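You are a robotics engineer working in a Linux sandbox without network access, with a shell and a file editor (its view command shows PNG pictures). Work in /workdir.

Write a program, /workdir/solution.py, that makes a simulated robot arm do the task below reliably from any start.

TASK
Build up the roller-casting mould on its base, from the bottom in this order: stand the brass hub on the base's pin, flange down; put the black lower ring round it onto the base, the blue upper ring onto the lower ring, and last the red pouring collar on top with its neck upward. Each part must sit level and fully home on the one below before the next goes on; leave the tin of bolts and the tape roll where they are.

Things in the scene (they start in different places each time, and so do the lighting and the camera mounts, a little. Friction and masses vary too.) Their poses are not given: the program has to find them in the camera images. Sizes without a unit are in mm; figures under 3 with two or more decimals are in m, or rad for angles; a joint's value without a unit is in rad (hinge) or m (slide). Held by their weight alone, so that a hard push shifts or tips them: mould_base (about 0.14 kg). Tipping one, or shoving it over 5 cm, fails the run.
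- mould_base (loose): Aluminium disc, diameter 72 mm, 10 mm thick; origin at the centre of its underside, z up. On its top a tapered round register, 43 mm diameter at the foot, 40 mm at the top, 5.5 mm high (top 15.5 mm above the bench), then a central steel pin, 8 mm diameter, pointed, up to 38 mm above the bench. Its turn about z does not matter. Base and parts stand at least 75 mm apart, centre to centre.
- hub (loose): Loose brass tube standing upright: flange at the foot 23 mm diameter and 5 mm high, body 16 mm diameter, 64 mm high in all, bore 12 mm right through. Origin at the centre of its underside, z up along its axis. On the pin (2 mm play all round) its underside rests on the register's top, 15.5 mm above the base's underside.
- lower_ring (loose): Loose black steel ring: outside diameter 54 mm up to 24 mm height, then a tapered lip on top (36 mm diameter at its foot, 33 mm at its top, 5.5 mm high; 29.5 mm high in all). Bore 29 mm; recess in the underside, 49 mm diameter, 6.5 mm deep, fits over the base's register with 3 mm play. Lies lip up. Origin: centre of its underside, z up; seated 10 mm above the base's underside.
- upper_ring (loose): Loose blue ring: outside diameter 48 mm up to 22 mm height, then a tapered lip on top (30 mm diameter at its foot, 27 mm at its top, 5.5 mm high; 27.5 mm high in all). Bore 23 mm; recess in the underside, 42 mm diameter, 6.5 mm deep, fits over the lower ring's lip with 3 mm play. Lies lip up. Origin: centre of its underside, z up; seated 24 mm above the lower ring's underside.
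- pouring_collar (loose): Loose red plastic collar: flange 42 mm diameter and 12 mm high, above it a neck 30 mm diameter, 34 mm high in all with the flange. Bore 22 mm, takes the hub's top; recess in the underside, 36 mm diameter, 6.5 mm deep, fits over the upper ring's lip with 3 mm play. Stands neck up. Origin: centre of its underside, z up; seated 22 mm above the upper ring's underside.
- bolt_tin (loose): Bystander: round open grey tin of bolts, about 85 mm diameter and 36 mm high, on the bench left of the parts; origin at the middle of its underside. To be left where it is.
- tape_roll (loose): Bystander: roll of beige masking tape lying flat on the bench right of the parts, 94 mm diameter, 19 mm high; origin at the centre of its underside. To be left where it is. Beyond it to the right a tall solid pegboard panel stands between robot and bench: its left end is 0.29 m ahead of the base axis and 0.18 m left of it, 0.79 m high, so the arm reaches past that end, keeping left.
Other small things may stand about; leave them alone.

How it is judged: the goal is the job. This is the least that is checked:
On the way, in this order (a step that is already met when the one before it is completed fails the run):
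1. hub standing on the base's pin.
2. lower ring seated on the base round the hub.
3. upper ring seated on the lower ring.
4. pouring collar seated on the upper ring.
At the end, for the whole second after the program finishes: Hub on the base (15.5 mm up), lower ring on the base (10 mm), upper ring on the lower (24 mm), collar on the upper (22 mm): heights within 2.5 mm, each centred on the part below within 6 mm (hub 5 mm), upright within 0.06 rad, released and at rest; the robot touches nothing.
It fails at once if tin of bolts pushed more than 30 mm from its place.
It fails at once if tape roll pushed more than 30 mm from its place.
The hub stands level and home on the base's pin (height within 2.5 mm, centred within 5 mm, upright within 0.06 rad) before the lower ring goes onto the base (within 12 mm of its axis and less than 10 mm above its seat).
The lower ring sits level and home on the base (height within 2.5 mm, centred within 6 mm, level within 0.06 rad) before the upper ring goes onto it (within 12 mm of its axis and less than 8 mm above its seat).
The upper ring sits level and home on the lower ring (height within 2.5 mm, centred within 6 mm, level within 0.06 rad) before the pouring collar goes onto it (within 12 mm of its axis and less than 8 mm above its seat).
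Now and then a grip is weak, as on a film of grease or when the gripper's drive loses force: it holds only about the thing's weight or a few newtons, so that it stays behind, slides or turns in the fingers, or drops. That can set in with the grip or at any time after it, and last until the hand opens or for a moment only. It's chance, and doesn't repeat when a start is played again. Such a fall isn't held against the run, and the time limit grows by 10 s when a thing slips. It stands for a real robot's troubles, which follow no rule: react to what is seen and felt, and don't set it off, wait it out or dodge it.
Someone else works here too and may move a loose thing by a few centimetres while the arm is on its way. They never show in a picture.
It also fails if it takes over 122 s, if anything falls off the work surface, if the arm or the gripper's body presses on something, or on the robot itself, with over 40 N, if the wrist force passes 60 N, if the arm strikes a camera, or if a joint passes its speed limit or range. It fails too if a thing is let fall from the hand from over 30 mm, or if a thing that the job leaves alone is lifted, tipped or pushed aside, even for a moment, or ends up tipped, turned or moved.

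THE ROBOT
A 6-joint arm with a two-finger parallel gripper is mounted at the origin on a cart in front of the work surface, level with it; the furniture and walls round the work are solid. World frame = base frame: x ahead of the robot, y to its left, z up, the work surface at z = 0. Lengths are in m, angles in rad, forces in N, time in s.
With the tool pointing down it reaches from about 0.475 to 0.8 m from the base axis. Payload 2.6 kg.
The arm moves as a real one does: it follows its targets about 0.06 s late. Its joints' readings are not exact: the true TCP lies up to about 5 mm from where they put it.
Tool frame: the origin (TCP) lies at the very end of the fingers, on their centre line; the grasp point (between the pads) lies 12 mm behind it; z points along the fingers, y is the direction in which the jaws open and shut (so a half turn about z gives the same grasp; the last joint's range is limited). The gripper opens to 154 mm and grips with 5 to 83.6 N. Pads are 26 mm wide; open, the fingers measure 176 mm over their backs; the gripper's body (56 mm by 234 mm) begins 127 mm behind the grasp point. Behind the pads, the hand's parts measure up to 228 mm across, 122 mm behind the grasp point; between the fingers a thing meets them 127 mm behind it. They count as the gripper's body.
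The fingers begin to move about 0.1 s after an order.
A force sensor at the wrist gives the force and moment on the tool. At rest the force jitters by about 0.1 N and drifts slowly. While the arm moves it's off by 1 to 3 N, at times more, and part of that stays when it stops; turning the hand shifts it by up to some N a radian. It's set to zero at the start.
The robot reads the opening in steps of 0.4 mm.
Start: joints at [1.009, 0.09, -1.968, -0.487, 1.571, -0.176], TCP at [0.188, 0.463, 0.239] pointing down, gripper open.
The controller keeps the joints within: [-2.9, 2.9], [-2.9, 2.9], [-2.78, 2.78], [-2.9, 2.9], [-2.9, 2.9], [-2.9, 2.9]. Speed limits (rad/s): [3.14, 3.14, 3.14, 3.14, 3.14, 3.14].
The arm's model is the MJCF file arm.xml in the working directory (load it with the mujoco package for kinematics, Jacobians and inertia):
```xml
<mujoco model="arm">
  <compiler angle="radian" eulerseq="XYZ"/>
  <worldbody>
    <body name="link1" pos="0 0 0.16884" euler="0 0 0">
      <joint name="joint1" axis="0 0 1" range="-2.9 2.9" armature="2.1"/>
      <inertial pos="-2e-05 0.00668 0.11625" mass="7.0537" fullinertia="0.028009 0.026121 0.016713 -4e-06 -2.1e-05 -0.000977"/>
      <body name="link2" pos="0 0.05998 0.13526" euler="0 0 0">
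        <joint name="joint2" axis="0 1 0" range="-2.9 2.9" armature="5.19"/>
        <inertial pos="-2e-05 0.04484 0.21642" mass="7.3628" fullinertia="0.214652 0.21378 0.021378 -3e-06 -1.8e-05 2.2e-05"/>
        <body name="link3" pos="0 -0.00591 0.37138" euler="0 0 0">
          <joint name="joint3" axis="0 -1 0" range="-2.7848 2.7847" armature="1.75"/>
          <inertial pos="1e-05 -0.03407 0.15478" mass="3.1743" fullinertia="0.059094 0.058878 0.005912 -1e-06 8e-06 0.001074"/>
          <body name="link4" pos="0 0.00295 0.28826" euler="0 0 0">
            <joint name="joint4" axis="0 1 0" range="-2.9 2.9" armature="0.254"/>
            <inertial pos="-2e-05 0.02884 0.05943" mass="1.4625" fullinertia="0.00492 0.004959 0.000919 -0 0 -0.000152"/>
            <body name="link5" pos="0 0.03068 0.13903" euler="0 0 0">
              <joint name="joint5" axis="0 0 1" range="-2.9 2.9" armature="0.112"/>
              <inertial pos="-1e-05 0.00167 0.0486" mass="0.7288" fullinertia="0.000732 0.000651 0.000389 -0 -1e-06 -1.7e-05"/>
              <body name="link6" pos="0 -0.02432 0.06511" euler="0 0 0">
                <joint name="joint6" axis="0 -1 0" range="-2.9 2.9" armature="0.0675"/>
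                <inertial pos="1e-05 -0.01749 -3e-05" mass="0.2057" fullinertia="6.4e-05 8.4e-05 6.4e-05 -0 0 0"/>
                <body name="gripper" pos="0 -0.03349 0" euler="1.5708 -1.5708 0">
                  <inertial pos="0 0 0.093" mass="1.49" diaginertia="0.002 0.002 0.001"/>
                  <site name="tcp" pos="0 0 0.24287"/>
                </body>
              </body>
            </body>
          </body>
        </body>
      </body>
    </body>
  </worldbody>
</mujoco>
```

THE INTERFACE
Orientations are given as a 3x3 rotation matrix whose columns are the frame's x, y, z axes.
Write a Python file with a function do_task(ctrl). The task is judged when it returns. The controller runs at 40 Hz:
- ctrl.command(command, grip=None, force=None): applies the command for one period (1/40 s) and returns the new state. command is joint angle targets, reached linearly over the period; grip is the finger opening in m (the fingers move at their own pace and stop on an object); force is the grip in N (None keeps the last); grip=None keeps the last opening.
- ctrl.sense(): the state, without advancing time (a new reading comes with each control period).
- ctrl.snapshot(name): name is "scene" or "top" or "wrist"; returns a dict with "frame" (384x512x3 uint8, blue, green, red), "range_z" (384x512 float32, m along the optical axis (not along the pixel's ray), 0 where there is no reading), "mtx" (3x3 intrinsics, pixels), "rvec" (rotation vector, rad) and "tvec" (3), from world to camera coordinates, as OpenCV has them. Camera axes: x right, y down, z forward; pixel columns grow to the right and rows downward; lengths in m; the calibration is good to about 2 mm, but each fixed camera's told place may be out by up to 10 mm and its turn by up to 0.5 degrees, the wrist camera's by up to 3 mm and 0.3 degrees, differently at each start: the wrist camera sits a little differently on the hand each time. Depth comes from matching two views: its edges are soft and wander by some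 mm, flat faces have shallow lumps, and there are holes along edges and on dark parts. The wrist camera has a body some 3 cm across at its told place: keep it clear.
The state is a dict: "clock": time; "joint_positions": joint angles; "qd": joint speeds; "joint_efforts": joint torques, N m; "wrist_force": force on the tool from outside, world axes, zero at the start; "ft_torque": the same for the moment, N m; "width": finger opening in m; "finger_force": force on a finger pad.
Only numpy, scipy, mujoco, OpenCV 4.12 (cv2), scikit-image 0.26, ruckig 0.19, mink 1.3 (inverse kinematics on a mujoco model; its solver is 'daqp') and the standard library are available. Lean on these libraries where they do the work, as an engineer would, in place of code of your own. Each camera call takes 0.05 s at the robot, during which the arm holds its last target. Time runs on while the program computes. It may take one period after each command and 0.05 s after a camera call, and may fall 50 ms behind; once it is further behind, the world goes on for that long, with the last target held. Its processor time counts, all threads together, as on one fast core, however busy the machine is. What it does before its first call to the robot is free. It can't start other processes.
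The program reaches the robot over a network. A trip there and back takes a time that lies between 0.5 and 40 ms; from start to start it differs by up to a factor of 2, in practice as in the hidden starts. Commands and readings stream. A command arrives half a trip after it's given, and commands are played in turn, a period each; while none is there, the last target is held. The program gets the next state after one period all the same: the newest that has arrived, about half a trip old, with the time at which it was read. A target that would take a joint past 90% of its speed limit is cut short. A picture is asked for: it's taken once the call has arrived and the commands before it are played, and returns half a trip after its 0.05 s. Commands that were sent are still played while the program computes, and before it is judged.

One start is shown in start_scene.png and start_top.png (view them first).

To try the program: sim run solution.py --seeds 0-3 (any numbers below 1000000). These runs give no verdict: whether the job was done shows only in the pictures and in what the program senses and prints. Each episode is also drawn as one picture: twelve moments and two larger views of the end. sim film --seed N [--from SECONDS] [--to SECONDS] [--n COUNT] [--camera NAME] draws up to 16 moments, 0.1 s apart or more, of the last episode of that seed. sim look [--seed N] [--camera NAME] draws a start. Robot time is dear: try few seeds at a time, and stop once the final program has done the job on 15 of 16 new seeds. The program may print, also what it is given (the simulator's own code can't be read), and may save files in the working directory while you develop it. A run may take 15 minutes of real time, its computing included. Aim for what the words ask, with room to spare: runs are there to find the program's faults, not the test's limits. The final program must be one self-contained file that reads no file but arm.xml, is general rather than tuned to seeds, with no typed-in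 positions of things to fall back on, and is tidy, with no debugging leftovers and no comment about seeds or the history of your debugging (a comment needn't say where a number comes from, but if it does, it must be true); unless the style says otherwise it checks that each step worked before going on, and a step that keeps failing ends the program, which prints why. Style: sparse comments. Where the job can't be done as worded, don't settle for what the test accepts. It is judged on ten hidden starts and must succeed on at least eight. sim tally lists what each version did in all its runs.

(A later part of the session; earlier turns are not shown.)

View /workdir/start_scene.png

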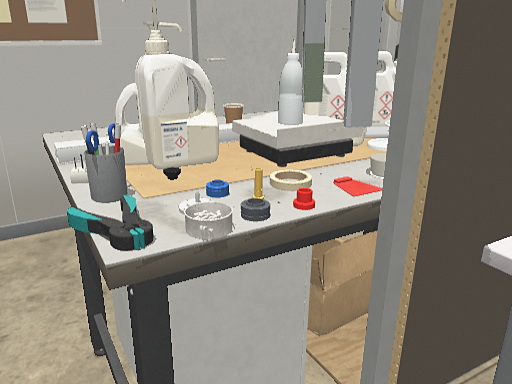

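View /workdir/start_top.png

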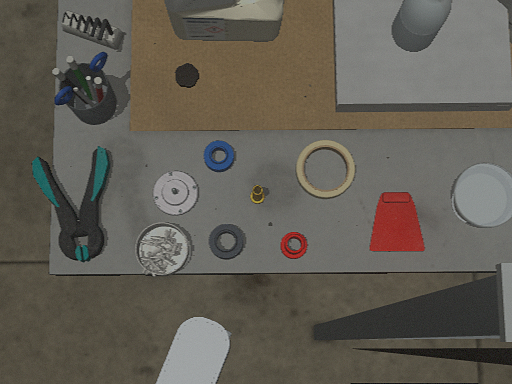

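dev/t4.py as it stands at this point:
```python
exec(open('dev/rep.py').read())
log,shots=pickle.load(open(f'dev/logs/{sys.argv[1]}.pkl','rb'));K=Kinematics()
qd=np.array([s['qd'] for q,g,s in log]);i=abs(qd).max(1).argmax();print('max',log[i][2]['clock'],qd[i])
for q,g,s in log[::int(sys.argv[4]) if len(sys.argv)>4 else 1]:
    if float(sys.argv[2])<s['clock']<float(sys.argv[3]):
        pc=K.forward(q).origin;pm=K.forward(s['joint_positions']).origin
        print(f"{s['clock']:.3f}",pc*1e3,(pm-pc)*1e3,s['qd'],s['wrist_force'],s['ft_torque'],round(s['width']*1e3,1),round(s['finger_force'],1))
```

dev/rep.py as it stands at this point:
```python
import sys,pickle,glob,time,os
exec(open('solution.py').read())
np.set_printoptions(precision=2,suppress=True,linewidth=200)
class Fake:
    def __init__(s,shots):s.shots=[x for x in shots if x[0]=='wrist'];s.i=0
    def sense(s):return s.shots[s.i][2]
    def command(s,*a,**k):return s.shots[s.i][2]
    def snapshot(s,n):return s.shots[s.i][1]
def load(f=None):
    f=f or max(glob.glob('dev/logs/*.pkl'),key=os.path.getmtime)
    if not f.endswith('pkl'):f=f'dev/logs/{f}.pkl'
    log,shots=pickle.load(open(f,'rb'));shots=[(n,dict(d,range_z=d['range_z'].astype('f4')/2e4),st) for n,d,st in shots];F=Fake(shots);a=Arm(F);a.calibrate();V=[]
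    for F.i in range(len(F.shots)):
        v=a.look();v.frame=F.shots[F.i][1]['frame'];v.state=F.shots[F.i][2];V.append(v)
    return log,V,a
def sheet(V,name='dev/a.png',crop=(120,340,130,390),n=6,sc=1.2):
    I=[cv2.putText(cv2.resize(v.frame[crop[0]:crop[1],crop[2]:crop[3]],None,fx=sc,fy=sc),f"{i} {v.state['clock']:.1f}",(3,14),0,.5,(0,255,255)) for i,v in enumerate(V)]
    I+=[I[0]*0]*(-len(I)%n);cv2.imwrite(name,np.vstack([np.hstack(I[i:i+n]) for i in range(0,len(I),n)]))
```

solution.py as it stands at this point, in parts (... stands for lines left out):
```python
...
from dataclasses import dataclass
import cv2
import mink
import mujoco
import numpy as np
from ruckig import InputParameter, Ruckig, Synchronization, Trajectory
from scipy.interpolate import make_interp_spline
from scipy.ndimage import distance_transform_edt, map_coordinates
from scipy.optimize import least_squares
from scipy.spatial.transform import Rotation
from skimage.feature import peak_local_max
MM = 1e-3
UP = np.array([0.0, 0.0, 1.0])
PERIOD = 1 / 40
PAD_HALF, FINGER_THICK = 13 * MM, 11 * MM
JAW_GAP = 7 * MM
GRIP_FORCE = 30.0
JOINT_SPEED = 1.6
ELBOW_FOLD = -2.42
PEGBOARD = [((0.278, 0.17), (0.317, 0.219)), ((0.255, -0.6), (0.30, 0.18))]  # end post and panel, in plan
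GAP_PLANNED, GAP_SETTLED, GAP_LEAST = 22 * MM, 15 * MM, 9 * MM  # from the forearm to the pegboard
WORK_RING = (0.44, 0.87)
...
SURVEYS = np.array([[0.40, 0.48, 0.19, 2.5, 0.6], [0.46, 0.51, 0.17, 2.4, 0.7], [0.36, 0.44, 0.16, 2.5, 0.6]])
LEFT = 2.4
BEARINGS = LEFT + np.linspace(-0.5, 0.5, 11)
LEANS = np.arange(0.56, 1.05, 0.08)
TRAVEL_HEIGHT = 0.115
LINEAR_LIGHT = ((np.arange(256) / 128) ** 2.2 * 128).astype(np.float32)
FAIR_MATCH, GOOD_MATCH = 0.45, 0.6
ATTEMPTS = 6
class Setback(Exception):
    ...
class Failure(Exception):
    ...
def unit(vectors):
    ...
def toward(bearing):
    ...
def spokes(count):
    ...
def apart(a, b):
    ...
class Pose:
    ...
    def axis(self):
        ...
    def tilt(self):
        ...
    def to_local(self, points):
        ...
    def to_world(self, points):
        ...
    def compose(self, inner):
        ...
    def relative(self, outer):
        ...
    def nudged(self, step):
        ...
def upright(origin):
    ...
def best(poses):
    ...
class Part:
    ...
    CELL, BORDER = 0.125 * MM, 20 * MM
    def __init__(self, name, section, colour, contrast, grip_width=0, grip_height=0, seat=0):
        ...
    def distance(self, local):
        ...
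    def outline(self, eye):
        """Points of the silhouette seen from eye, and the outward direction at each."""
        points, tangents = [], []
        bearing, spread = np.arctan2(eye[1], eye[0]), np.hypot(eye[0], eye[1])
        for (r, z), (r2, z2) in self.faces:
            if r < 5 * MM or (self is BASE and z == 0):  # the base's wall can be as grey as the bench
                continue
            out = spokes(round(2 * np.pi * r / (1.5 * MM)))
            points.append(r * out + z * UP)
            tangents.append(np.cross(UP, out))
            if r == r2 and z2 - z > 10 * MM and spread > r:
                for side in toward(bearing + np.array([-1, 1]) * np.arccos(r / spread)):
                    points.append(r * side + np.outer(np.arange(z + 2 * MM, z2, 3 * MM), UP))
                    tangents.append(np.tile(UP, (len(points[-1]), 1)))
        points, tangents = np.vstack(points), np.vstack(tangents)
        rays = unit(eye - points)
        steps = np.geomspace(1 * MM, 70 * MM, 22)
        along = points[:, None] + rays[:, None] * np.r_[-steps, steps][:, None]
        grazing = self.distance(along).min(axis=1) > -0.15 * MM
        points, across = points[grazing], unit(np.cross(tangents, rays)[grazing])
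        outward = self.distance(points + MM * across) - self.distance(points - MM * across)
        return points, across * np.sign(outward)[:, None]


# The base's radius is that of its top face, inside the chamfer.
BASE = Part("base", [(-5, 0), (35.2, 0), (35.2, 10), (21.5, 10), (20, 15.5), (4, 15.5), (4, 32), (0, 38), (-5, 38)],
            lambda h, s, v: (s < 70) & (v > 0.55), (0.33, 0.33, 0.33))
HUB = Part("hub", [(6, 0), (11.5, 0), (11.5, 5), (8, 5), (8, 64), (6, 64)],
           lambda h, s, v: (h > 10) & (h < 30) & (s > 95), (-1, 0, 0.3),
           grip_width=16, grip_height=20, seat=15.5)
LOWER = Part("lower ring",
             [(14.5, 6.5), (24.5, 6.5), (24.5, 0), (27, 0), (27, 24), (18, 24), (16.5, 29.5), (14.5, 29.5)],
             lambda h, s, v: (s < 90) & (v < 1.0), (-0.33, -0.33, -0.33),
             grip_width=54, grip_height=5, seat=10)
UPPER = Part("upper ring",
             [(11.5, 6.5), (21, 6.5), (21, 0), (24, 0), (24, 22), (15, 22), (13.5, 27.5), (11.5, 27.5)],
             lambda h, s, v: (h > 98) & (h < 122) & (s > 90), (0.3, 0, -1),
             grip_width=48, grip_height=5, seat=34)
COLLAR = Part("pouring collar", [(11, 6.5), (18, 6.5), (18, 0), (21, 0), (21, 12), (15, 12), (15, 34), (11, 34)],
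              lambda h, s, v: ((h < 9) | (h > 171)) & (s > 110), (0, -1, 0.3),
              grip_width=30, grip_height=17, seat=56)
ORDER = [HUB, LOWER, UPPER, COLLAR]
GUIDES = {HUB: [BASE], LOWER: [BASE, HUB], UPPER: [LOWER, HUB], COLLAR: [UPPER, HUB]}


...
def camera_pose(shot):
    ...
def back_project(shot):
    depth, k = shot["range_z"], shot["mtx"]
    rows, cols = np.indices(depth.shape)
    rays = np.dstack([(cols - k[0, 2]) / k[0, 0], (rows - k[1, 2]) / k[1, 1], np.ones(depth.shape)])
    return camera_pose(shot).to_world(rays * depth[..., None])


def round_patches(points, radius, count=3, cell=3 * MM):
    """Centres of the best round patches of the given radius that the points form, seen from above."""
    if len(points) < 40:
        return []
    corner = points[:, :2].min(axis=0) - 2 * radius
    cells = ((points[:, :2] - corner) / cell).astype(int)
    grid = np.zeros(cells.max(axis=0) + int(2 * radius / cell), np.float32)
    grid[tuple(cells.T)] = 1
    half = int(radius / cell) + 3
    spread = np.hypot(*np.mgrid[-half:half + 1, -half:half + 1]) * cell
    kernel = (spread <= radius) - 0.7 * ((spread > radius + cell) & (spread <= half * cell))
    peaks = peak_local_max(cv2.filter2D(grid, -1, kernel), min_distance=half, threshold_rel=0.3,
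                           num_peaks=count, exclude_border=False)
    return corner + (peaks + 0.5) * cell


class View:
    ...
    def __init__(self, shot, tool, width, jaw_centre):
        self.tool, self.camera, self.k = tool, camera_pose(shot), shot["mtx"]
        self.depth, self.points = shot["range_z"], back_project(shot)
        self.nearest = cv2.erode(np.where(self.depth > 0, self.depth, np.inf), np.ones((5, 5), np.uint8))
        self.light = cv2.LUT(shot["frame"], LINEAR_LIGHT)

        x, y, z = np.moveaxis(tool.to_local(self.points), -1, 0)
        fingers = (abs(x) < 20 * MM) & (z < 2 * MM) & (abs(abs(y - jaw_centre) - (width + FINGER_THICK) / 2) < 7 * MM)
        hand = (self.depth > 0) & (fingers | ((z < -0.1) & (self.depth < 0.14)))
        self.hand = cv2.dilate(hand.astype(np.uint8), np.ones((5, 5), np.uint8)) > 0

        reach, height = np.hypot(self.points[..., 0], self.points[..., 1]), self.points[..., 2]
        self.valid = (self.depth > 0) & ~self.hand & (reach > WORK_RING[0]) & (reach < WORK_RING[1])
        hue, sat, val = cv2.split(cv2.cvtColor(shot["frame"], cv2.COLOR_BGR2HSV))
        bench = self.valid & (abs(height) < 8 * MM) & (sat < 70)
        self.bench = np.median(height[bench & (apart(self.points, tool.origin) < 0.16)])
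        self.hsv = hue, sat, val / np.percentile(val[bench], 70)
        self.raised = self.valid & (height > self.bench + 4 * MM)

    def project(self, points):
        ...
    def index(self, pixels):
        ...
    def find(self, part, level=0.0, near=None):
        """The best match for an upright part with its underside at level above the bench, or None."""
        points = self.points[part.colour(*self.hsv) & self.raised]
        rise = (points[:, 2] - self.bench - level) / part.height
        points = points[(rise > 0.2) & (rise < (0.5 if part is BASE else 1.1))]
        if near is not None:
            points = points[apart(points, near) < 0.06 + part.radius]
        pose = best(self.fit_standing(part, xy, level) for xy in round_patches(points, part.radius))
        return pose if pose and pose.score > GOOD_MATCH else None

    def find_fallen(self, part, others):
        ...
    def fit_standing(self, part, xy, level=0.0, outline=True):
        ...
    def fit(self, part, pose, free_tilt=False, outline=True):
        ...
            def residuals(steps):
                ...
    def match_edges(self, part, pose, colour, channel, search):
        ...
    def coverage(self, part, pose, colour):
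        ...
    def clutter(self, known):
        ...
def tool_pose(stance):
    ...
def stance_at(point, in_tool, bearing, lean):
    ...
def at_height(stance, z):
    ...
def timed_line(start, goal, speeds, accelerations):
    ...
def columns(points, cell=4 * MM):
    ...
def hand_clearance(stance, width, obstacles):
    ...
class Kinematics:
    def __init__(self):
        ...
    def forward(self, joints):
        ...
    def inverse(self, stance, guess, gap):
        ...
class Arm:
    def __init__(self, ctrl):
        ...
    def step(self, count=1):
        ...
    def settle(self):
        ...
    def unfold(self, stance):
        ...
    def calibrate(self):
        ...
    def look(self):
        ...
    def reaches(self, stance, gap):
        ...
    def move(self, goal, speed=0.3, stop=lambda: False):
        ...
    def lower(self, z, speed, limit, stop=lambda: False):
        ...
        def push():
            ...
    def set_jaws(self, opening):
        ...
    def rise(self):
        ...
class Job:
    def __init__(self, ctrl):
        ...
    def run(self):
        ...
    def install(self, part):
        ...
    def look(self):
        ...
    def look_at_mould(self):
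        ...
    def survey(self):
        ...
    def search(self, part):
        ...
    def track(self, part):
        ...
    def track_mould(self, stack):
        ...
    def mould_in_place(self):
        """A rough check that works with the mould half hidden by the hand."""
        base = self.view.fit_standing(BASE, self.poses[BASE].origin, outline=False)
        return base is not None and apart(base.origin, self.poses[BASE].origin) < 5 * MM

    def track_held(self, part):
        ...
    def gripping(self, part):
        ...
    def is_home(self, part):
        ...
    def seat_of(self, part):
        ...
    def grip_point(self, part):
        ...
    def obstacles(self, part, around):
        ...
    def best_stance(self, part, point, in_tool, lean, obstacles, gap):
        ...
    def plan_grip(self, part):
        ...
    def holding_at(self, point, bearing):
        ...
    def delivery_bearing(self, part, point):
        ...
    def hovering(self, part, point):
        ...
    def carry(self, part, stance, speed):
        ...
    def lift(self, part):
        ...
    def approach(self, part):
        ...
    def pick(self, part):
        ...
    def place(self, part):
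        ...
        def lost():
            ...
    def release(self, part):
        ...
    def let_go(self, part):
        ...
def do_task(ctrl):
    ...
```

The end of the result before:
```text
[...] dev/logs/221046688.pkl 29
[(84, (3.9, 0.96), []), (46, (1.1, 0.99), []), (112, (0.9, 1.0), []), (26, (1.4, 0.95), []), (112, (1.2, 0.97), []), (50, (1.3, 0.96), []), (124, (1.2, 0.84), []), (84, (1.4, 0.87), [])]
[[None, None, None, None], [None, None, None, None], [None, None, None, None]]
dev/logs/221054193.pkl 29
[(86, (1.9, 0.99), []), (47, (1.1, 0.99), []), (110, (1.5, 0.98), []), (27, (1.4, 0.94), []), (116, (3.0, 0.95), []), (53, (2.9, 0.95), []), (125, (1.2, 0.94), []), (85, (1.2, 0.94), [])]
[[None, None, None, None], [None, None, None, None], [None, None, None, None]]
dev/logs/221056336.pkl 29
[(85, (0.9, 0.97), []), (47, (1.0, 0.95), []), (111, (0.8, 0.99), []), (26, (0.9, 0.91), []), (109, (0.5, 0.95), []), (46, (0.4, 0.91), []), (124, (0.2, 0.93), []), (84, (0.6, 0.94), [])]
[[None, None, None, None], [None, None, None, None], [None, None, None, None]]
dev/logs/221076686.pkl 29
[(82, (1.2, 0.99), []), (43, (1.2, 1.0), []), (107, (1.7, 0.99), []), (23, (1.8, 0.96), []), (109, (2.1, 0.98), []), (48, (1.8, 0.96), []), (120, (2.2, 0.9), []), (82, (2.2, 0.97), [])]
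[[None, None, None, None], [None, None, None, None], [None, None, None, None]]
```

```bash
cd /workdir; rm dev/logs/*; sed -i 's/return base is not None and apart(base.origin, self.poses\[BASE\].origin) < 5 \* MM/return base is not None and base.score > GOOD_MATCH and apart(base.origin, self.poses[BASE].origin) < 7 * MM/' solution.py; cat solution.py dev/wrap.py > dev/try2.py; sim run dev/try2.py --seeds 7-10
```

```text
seed 7: ran (56.67 s, 1.97 s of it while the program computed)
  peaks (forces smoothed over 0.04 s; joint_speed as a share of its limit): {'wrist_N': 6.08, 'joint_speed': 0.51}
  printed:
       2.9 survey [0.98, 0.86, 0.92, 0.71, 0.9]
       4.3 plan [0.517 0.491 0.032 2.4   0.88 ] room 20.7
       16.6 home True [ 1.  -0.  -0.5] 0.73 0.012
    hub is home
       16.9 plan [0.569 0.424 0.016 1.9   0.88 ] room 8.6
       31.5 home True [0.5 0.8 0. ] 0.94 0.038
    lower ring is home
       31.7 plan [0.431 0.312 0.017 2.4   0.88 ] room 21.7
       43.7 home True [ 0.7  0.  -0.2] 0.9 0.01
    upper ring is home
       43.9 plan [0.435 0.415 0.028 2.4   0.88 ] room 16.8
       54.9 home True [ 1.1 -0.1 -0.4] 0.73 0.008
    pouring collar is home
    /workdir/dev/logs/221486239.pkl
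seed 8: ran (56.72 s, 2.08 s of it while the program computed)
  peaks (forces smoothed over 0.04 s; joint_speed as a share of its limit): {'wrist_N': 5.96, 'joint_speed': 0.5}; upsets: ['hub was moved 16 mm at 5.0 s']
  printed:
       2.9 survey [0.96, 0.9, 0.99, 0.64, 0.95]
       4.3 plan [0.428 0.312 0.031 2.4   0.8  ] room 42.9
       5.8 track [ 9.6 13.5 -0.8] 0.96
       5.9 plan [0.438 0.326 0.03  2.4   0.8  ] room 31.1
       18.0 home True [ 1.5  0.2 -0.5] 0.73 0.013
    hub is home
       18.2 plan [0.441 0.41  0.013 2.4   0.56 ] room 15.7
       31.2 home True [ 1.4 -0.7  0.1] 0.88 0.029
    lower ring is home
       31.5 plan [0.572 0.422 0.016 2.3   0.8  ] room 11.6
       43.4 home True [ 1.  -0.5 -0.1] 0.86 0.006
    upper ring is home
       43.6 plan [0.507 0.363 0.027 2.3   0.8  ] room 22.5
       55.0 home True [ 1.   0.8 -0.3] 0.91 0.019
    pouring collar is home
    /workdir/dev/logs/221475879.pkl
seed 9: ran (31.1 s, 8.55 s of it while the program computed)
  peaks (forces smoothed over 0.04 s; joint_speed as a share of its limit): {'wrist_N': 6.13, 'joint_speed': 0.5}; upsets: ['hub was moved 22 mm at 3.9 s']
  printed:
       2.9 survey [1.0, 0.73, 0.98, 0.6, 0.62]
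       4.3 plan [0.434 0.306 0.032 2.4   0.88 ] room 0.0
       5.6 track [-19.9  -9.7  -0.9] 0.83
       5.7 plan [0.416 0.296 0.03  2.5   0.72 ] room 60.4
       17.9 home False [ 1.3 -0.  -1.2] 0.96 9
    hub: it is not home
    stopped: the hub is not to be seen
    /workdir/dev/logs/221422820.pkl
seed 10: ran (56.84 s, 1.81 s of it while the program computed)
  peaks (forces smoothed over 0.04 s; joint_speed as a share of its limit): {'wrist_N': 6.28, 'joint_speed': 0.5}
  printed:
       2.9 survey [0.96, 0.95, 0.86, 0.85, 0.92]
       4.6 plan [0.576 0.429 0.031 2.4   0.8  ] room 35.1
       6.0 track [ 0.1 -1.6 -1.5] 0.93
       17.2 home True [ 1.6  0.3 -0.6] 0.9 0.018
    hub is home
       17.5 plan [0.437 0.411 0.015 2.4   0.88 ] room 21.3
       30.4 home True [ 0.8  0.8 -0.4] 0.88 0.032
    lower ring is home
       30.7 plan [0.507 0.367 0.015 2.4   0.88 ] room 13.6
       42.9 home True [ 0.8  0.3 -0.6] 0.92 0.004
    upper ring is home
       43.2 plan [0.514 0.496 0.027 2.4   0.88 ] room 19.1
       55.2 home True [ 0.4  0.2 -0.7] 0.88 0.021
    pouring collar is home
    /workdir/dev/logs/221475943.pkl
seed 7 drawn, picture: /workdir/pics/film_18_7.png
seed 8 drawn, picture: /workdir/pics/film_18_8.png
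seed 9 drawn, picture: /workdir/pics/film_18_9.png
seed 10 drawn, picture: /workdir/pics/film_18_10.png
4 run
```

```bash
cd /workdir; cat > dev/t6.py <<'E'
exec(open('dev/rep.py').read())
log,V,a=load('221422820');sheet(V,crop=(90,340,110,410),n=5,sc=1.25)
FAIR_MATCH=GOOD_MATCH=0
hub=np.array([.425,.42,0]);b=V[0].find(BASE).origin;print(b)
for i,v in enumerate(V):
    if i<9:continue
    for ft in(False,True):
        o=v.fit(HUB,upright(b+.0155*UP),ft)
        if o:
            c=HUB.colour(*v.hsv);print(i,ft,o.origin*1e3,v.bench*1e3,o.tilt,v.coverage(HUB,o,c),v.match_edges(HUB,o,c,v.light@HUB.contrast,1.)[3])
        else:print(i,ft,None)
v=V[0]
for P in ORDER:
    o=v.find(P);c=P.colour(*v.hsv);print(P.name,v.coverage(P,o,c),v.match_edges(P,o,c,v.light@P.contrast,1.)[3])
E
python dev/t6.py
```

View /workdir/dev/a.png

```text
[0.43 0.42 0.  ]
9 False [433.49 419.49  16.64] 1.8281999704579666 0.0 0.6287993378506888 0.6951219512195121
9 True [433.87 419.26  16.68] 1.8281999704579666 0.013214234871807147 0.6259420053614043 0.7037037037037037
10 False [433.43 419.62  16.95] 1.7965986839889037 0.0 0.5184582727979022 0.6829268292682927
10 True [433.71 419.37  17.05] 1.7965986839889037 0.012452082041571758 0.5428927711834317 0.6625
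11 False [434.09 418.66  16.66] 1.8002142493818984 0.0 0.5339743171445174 0.7368421052631579
11 True [434.35 418.39  17.21] 1.8002142493818984 0.017608185106520433 0.5082635614643025 0.7272727272727273
12 False [433.66 418.57  17.14] 1.9377377940774376 0.0 0.7496778132265437 0.7014925373134329
12 True [433.79 418.38  17.19] 1.9377377940774376 0.0077202789362681885 0.7545961629860668 0.7205882352941176
13 False [434.09 419.27  16.56] 1.7178903027814107 0.0 0.521945527647326 0.691358024691358
13 True [434.4  419.15  16.79] 1.7178903027814107 0.012491071636076411 0.5106934297665878 0.675
hub 0.8618516257296568 0.8607594936708861
lower ring 0.974119381270719 0.9875
upper ring 0.8817480768126312 0.6901408450704225
pouring collar 0.8295174289307075 0.743801652892562
```

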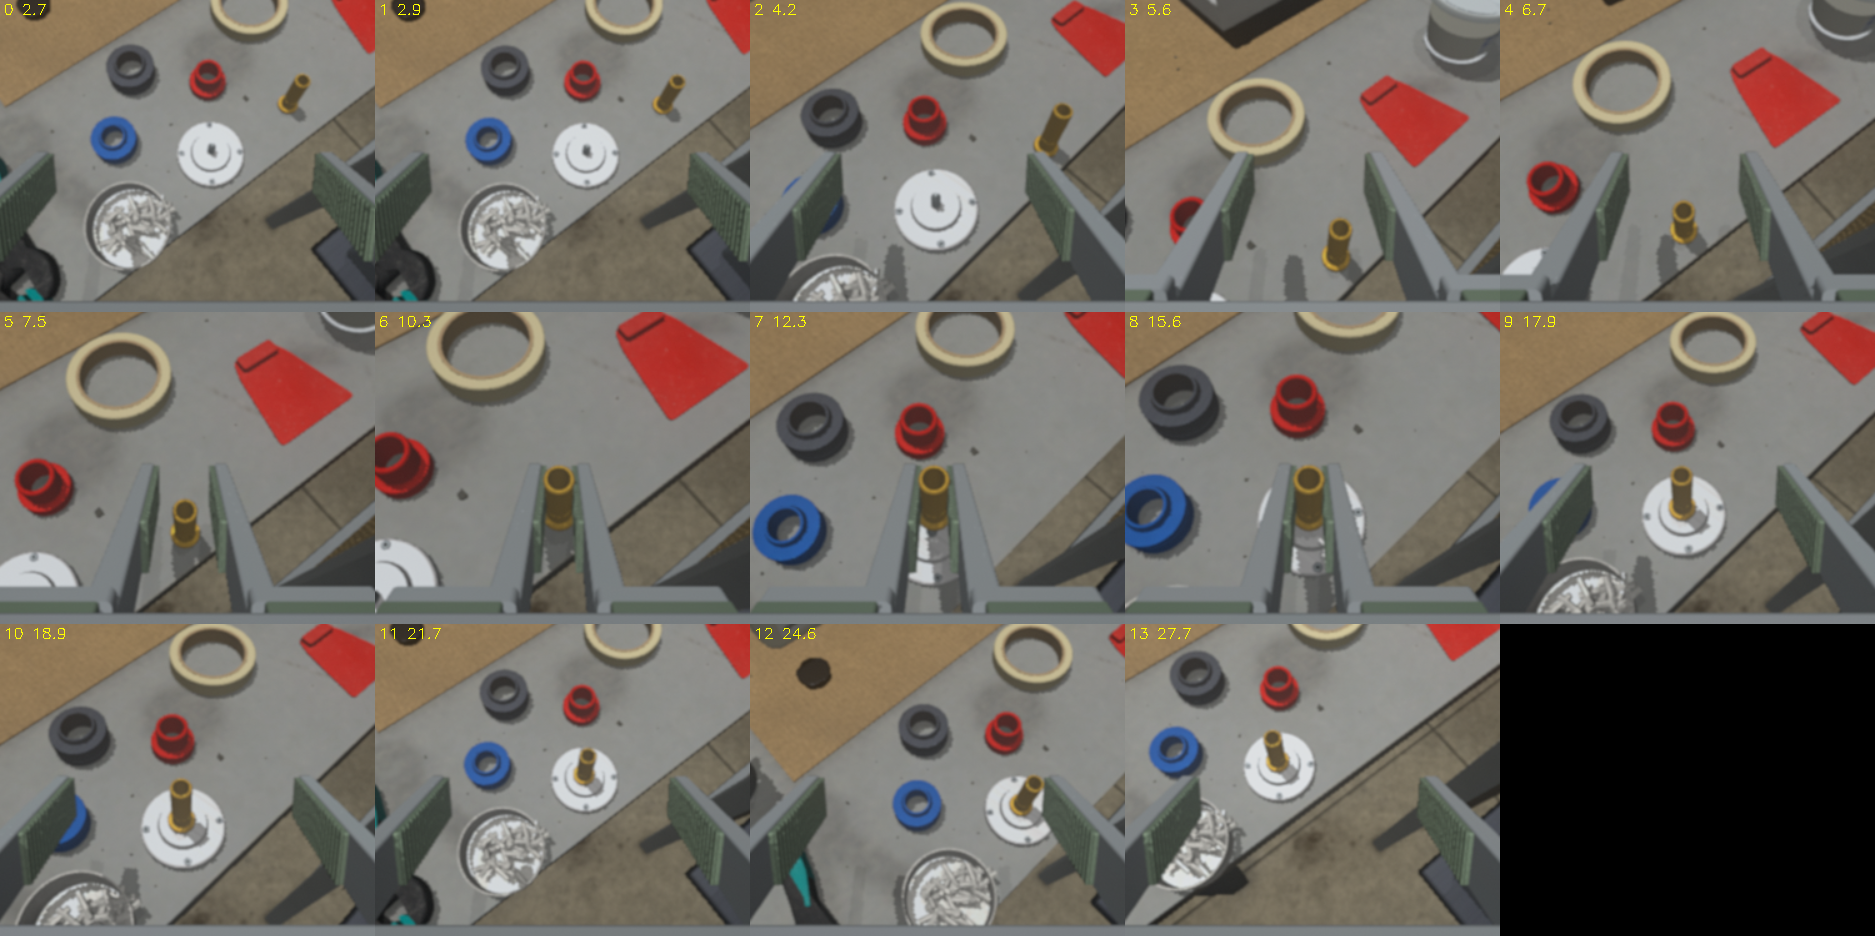

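```bash
cd /workdir; mkdir -p dev/looks; for s in $(seq 100 135); do f=$(sim look --seed $s --camera wrist | sed 's/picture: //'); mv $f dev/looks/$s.png; done; python - <<'E'
import cv2,glob,numpy as np
I=[cv2.resize(cv2.imread(f)[0:250,362:512],None,fx=1.3,fy=1.3) for f in sorted(glob.glob('dev/looks/*.png'))]
cv2.imwrite('dev/a.png',np.vstack([np.hstack(I[i:i+9]) for i in range(0,36,9)]))
E
cat > dev/t7.py <<'E'
exec(open('dev/rep.py').read())
FAIR_MATCH=GOOD_MATCH=0.2
for f in sorted(glob.glob('dev/logs/*.pkl')):
    log,V,a=load(f);v=V[0];h,s,val=v.hsv;b=v.valid&(abs(v.points[...,2]-v.bench)<.002)&(apart(v.points,np.array([.48,.42]))<.1)
    print(f,'bench',np.median(v.frame[b],0),np.percentile(s[b],[50,95]))
    for P in [BASE]+ORDER:
        o=v.find(P);m=(abs(P.distance(o.to_local(v.points)))<.001)&v.raised
        print('  ',P.name,'h',np.percentile(h[m],[5,50,95]),'s',np.percentile(s[m],[5,20,50,95]),'v',np.percentile(val[m],[5,50,95]))
E
python dev/t7.py
```

View /workdir/dev/a.png

```text
dev/logs/221422820.pkl bench [139. 143. 142.] [ 7. 12.]
   base h [ 90. 100. 105.] s [2.15 6.   7.   9.  ] v [1.03 1.55 1.56]
   hub h [19. 20. 21.] s [ 60.6 102.  110.  157.8] v [0.56 0.63 1.15]
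   lower ring h [  0.  113.  126.7] s [ 3.  5. 14. 24.] v [0.35 0.51 0.66]
   upper ring h [108. 109. 111.] s [ 70.  112.8 162.  172. ] v [0.49 1.05 1.18]
   pouring collar h [1. 1. 3.] s [ 81. 110. 144. 186.] v [0.54 0.79 1.3 ]
dev/logs/221475879.pkl bench [151. 162. 170.] [29. 33.]
   base h [ 90. 108. 109.] s [ 6. 15. 15. 20.] v [1.01 1.4  1.41]
   hub h [18. 20. 21.] s [102.9 182.  193.  201. ] v [0.46 0.54 1.14]
   lower ring h [ 15.  90. 120.] s [ 3.  3.  6. 24.] v [0.24 0.5  0.64]
   upper ring h [106. 107. 112.] s [ 49.6 170.4 195.  204. ] v [0.34 0.72 0.92]
   pouring collar h [1. 2. 4.] s [111.4 196.4 245.  255. ] v [0.53 0.88 1.34]
dev/logs/221475943.pkl bench [125. 133. 134.] [19. 23.]
   base h [45.   60.   82.25] s [2. 2. 3. 5.] v [0.96 1.51 1.59]
   hub h [19. 20. 21.] s [127.3 181.  192.  197. ] v [0.75 0.83 1.38]
   lower ring h [36. 90. 98.] s [ 8.  11.8 14.  18.8] v [0.33 0.62 0.71]
   upper ring h [106. 107. 109.] s [ 79.2 176.  197.  201. ] v [0.54 0.97 1.16]
   pouring collar h [1. 1. 3.] s [112.8 189.2 237.  247.2] v [0.69 1.05 1.44]
dev/logs/221486239.pkl bench [138. 140. 140.] [5. 9.]
   base h [ 98. 102. 105.] s [ 8. 10. 11. 13.] v [0.89 1.52 1.58]
   hub h [20. 22. 23.] s [ 99.55 171.2  184.   192.  ] v [0.51 0.62 1.26]
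   lower ring h [ 90. 110. 120.] s [ 6. 22. 28. 38.] v [0.18 0.46 0.59]
   upper ring h [107. 108. 110.] s [ 88.2 184.  199.  209. ] v [0.36 0.97 1.15]
   pouring collar h [0. 1. 2.] s [ 92.85 173.4  226.   252.  ] v [0.51 1.11 1.56]
```

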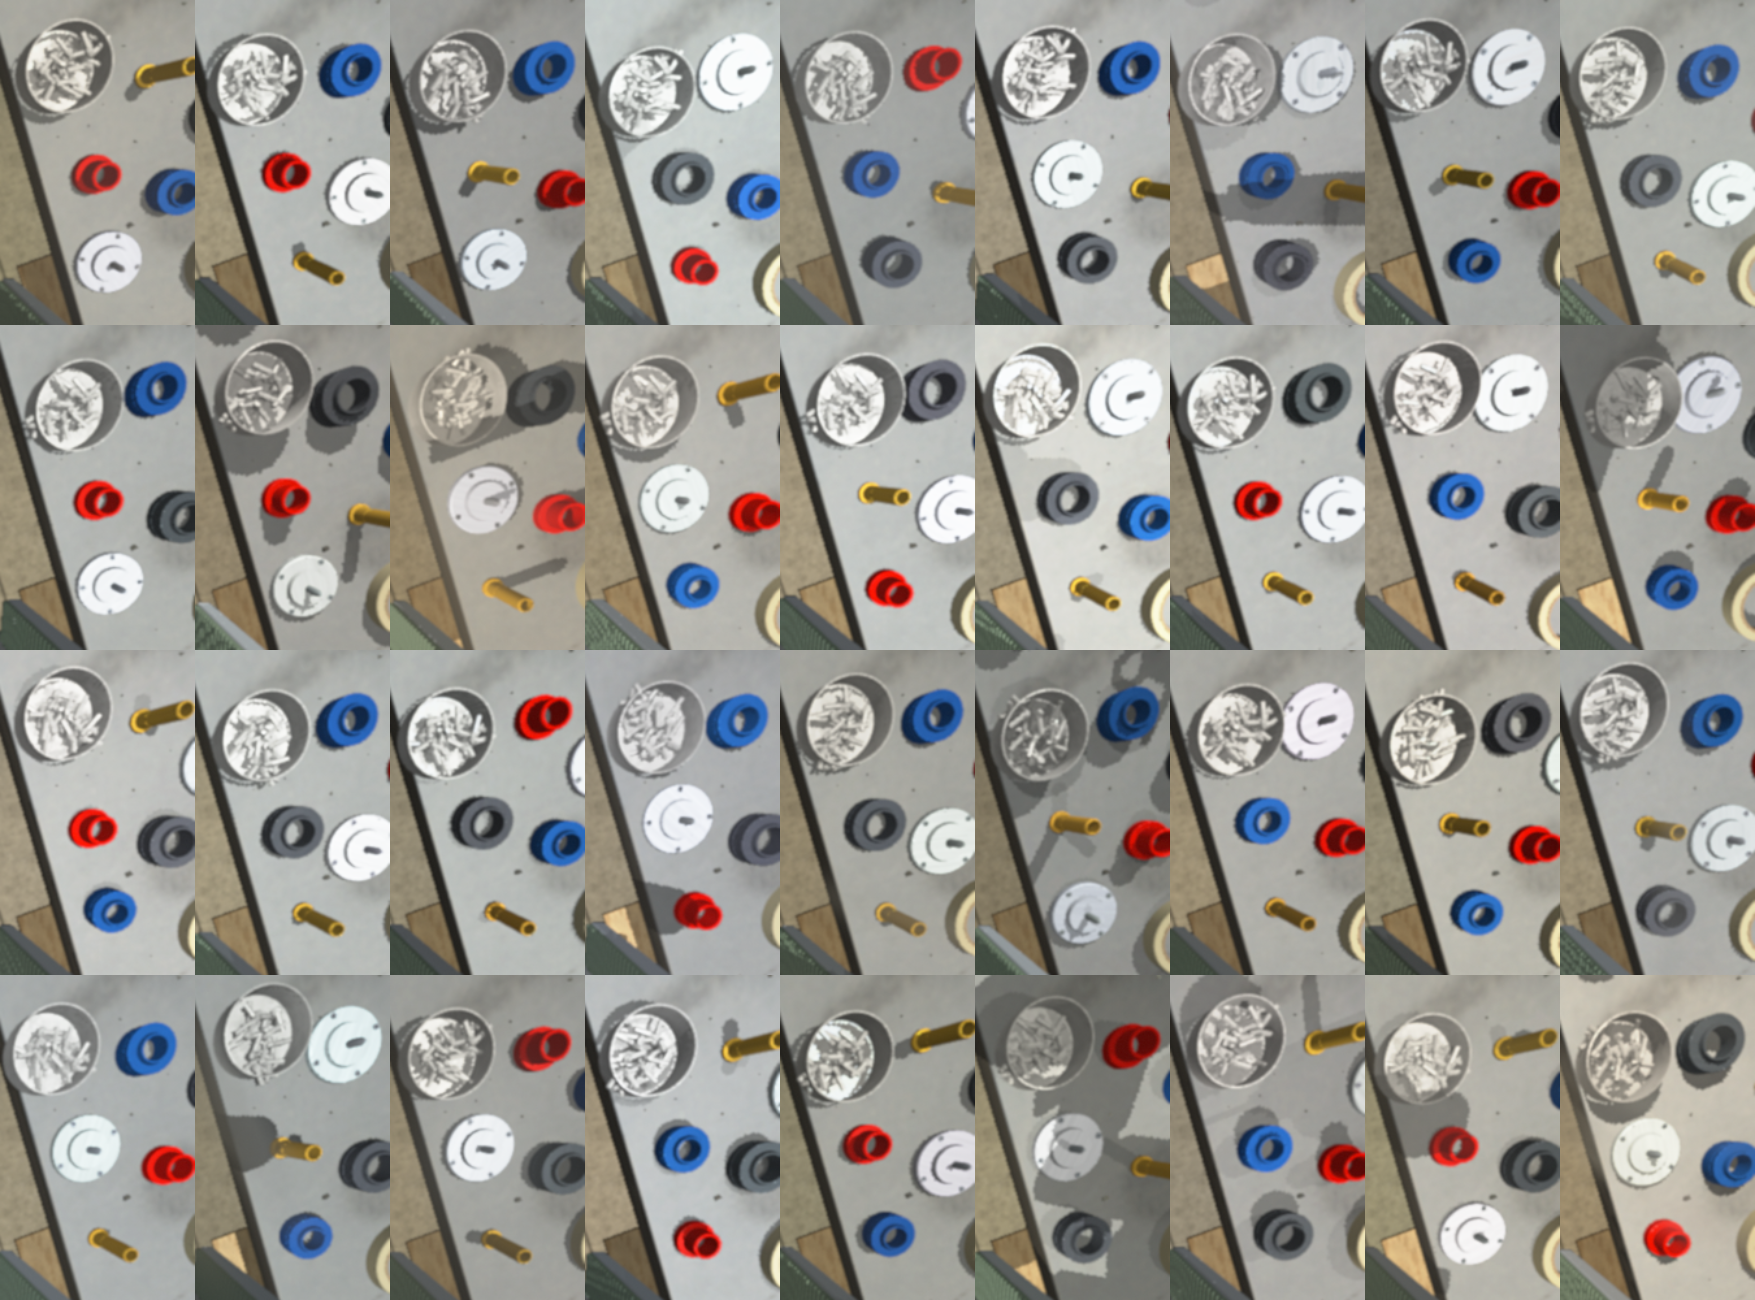

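```bash
cd /workdir; python - <<'E'
s=open('solution.py').read()
s=s.replace("(h > 10) & (h < 30) & (s > 95)","(h > 8) & (h < 35) & (s > 50)").replace("(h > 98) & (h < 122) & (s > 90)","(h > 95) & (h < 125) & (s > 55)").replace("((h < 9) | (h > 171)) & (s > 110)","((h < 9) | (h > 168)) & (s > 55)")
s=s.replace("(s < 70) & (v > 0.55)","(s < 70) & (v > 0.45)").replace("(s < 90) & (v < 1.0)","(s < 80) & (v < 1.1)").replace("val[bench], 70","val[bench], 90")
s=s.replace("(rise > 0.2) & (rise < (0.5 if part is BASE else 1.1))]","(rise > 0.2) & (rise < 0.5) if part is BASE else (rise > 0.33) & (rise < 1.1)]")
s=s.replace("radius, count=3, cell","radius, count=4, cell")
open('solution.py','w').write(s)
E
cat > dev/t8.py <<'E'
exec(open('dev/rep.py').read())
FAIR_MATCH=GOOD_MATCH=-1
import collections
T=collections.defaultdict(list);F=collections.defaultdict(list)
def cs(v,P,o):
    c=P.colour(*v.hsv);return round(float(v.coverage(P,o,c)),2),round(float(v.match_edges(P,o,c,v.light@P.contrast,1.)[3]),2)
for f in sorted(glob.glob('dev/logs/*.pkl')):
    log,V,a=load(f);true={P:V[0].find(P).origin for P in [BASE]+ORDER}
    print(f,[cs(V[0],P,V[0].find(P)) for P in true])
    for v in V[1::2]:
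        for P in true:
            pts=v.points[P.colour(*v.hsv)&v.raised];r=(pts[:,2]-v.bench)/P.height
            pts=pts[(r>.2)&(r<.5) if P is BASE else (r>.33)&(r<1.1)]
            for xy in round_patches(pts,P.radius,6):
                o=v.fit_standing(P,xy)
                if o is None:continue
                d=apart(o.origin,true[P])
                if d<.003:T[P].append(cs(v,P,o))
                elif d>.035:F[P].append(cs(v,P,o)+tuple(o.origin[:2].round(2).tolist()))
for P in true:
    print(P.name,'true worst',sorted(T[P],key=np.prod)[:8],len(T[P]));print('    false',sorted(F[P],key=lambda x:-x[0]*(.4+.6*x[1]))[:6])
E
python dev/t8.py
```

```text
dev/logs/221422820.pkl [(1.0, 0.99), (0.93, 1.0), (0.97, 0.99), (0.95, 0.94), (0.95, 0.97)]
dev/logs/221475879.pkl [(1.0, 0.98), (0.94, 1.0), (1.0, 1.0), (0.89, 0.86), (0.97, 1.0)]
dev/logs/221475943.pkl [(0.99, 0.96), (0.94, 1.0), (1.0, 0.9), (0.97, 0.97), (0.98, 1.0)]
dev/logs/221486239.pkl [(1.0, 0.97), (0.97, 1.0), (0.98, 0.95), (0.95, 0.88), (0.99, 0.98)]
base true worst [(1.0, 0.0), (1.0, 0.0), (0.97, 0.0), (0.97, 0.4), (1.0, 0.53), (0.92, 0.94), (0.98, 0.9), (1.0, 0.9)] 32
    false [(0.84, 0.45, 0.56, -0.06), (0.74, 0.25, 0.44, -0.19), (0.71, 0.28, 0.49, -0.19), (0.75, 0.14, 0.44, -0.19), (0.55, 0.4, 0.58, 0.23), (0.77, 0.05, 0.46, 0.52)]
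hub true worst [(0.93, 1.0), (0.93, 1.0), (0.93, 1.0), (0.94, 1.0), (0.96, 0.99), (0.97, 1.0)] 6
    false [(0.97, 0.0, 0.65, 0.22), (0.96, 0.0, 0.65, 0.22), (0.96, 0.0, 0.65, 0.22), (0.96, 0.0, 0.65, 0.22), (0.94, 0.0, 0.65, 0.22), (0.94, 0.0, 0.65, 0.22)]
lower ring true worst [(1.0, 0.85), (1.0, 0.87), (0.98, 0.89), (0.97, 0.9), (1.0, 0.88), (0.99, 0.91), (0.97, 0.93), (0.98, 0.93)] 18
    false [(0.88, 0.5, 0.43, 0.64), (0.91, 0.45, 0.69, 0.48), (0.88, 0.39, 0.44, 0.64), (0.87, 0.36, 0.44, 0.64), (0.69, 0.62, 0.56, -0.08), (0.6, 0.39, 0.43, 0.52)]
upper ring true worst [(0.45, 0.97), (0.97, 0.75), (0.92, 0.82), (0.9, 0.84), (0.93, 0.82), (0.95, 0.85), (0.96, 0.85), (0.95, 0.86)] 31
    false [(0.06, 0.0, 0.7, 0.48), (0.04, 0.0, 0.68, 0.48), (0.04, 0.0, 0.7, 0.48), (0.03, 0.0, 0.69, 0.48), (0.02, 0.0, 0.67, 0.47)]
pouring collar true worst [(0.95, 0.94), (0.97, 0.95), (0.96, 0.96), (0.96, 0.96), (0.94, 0.99), (0.96, 0.99), (0.98, 0.97), (0.96, 1.0)] 27
    false []
```

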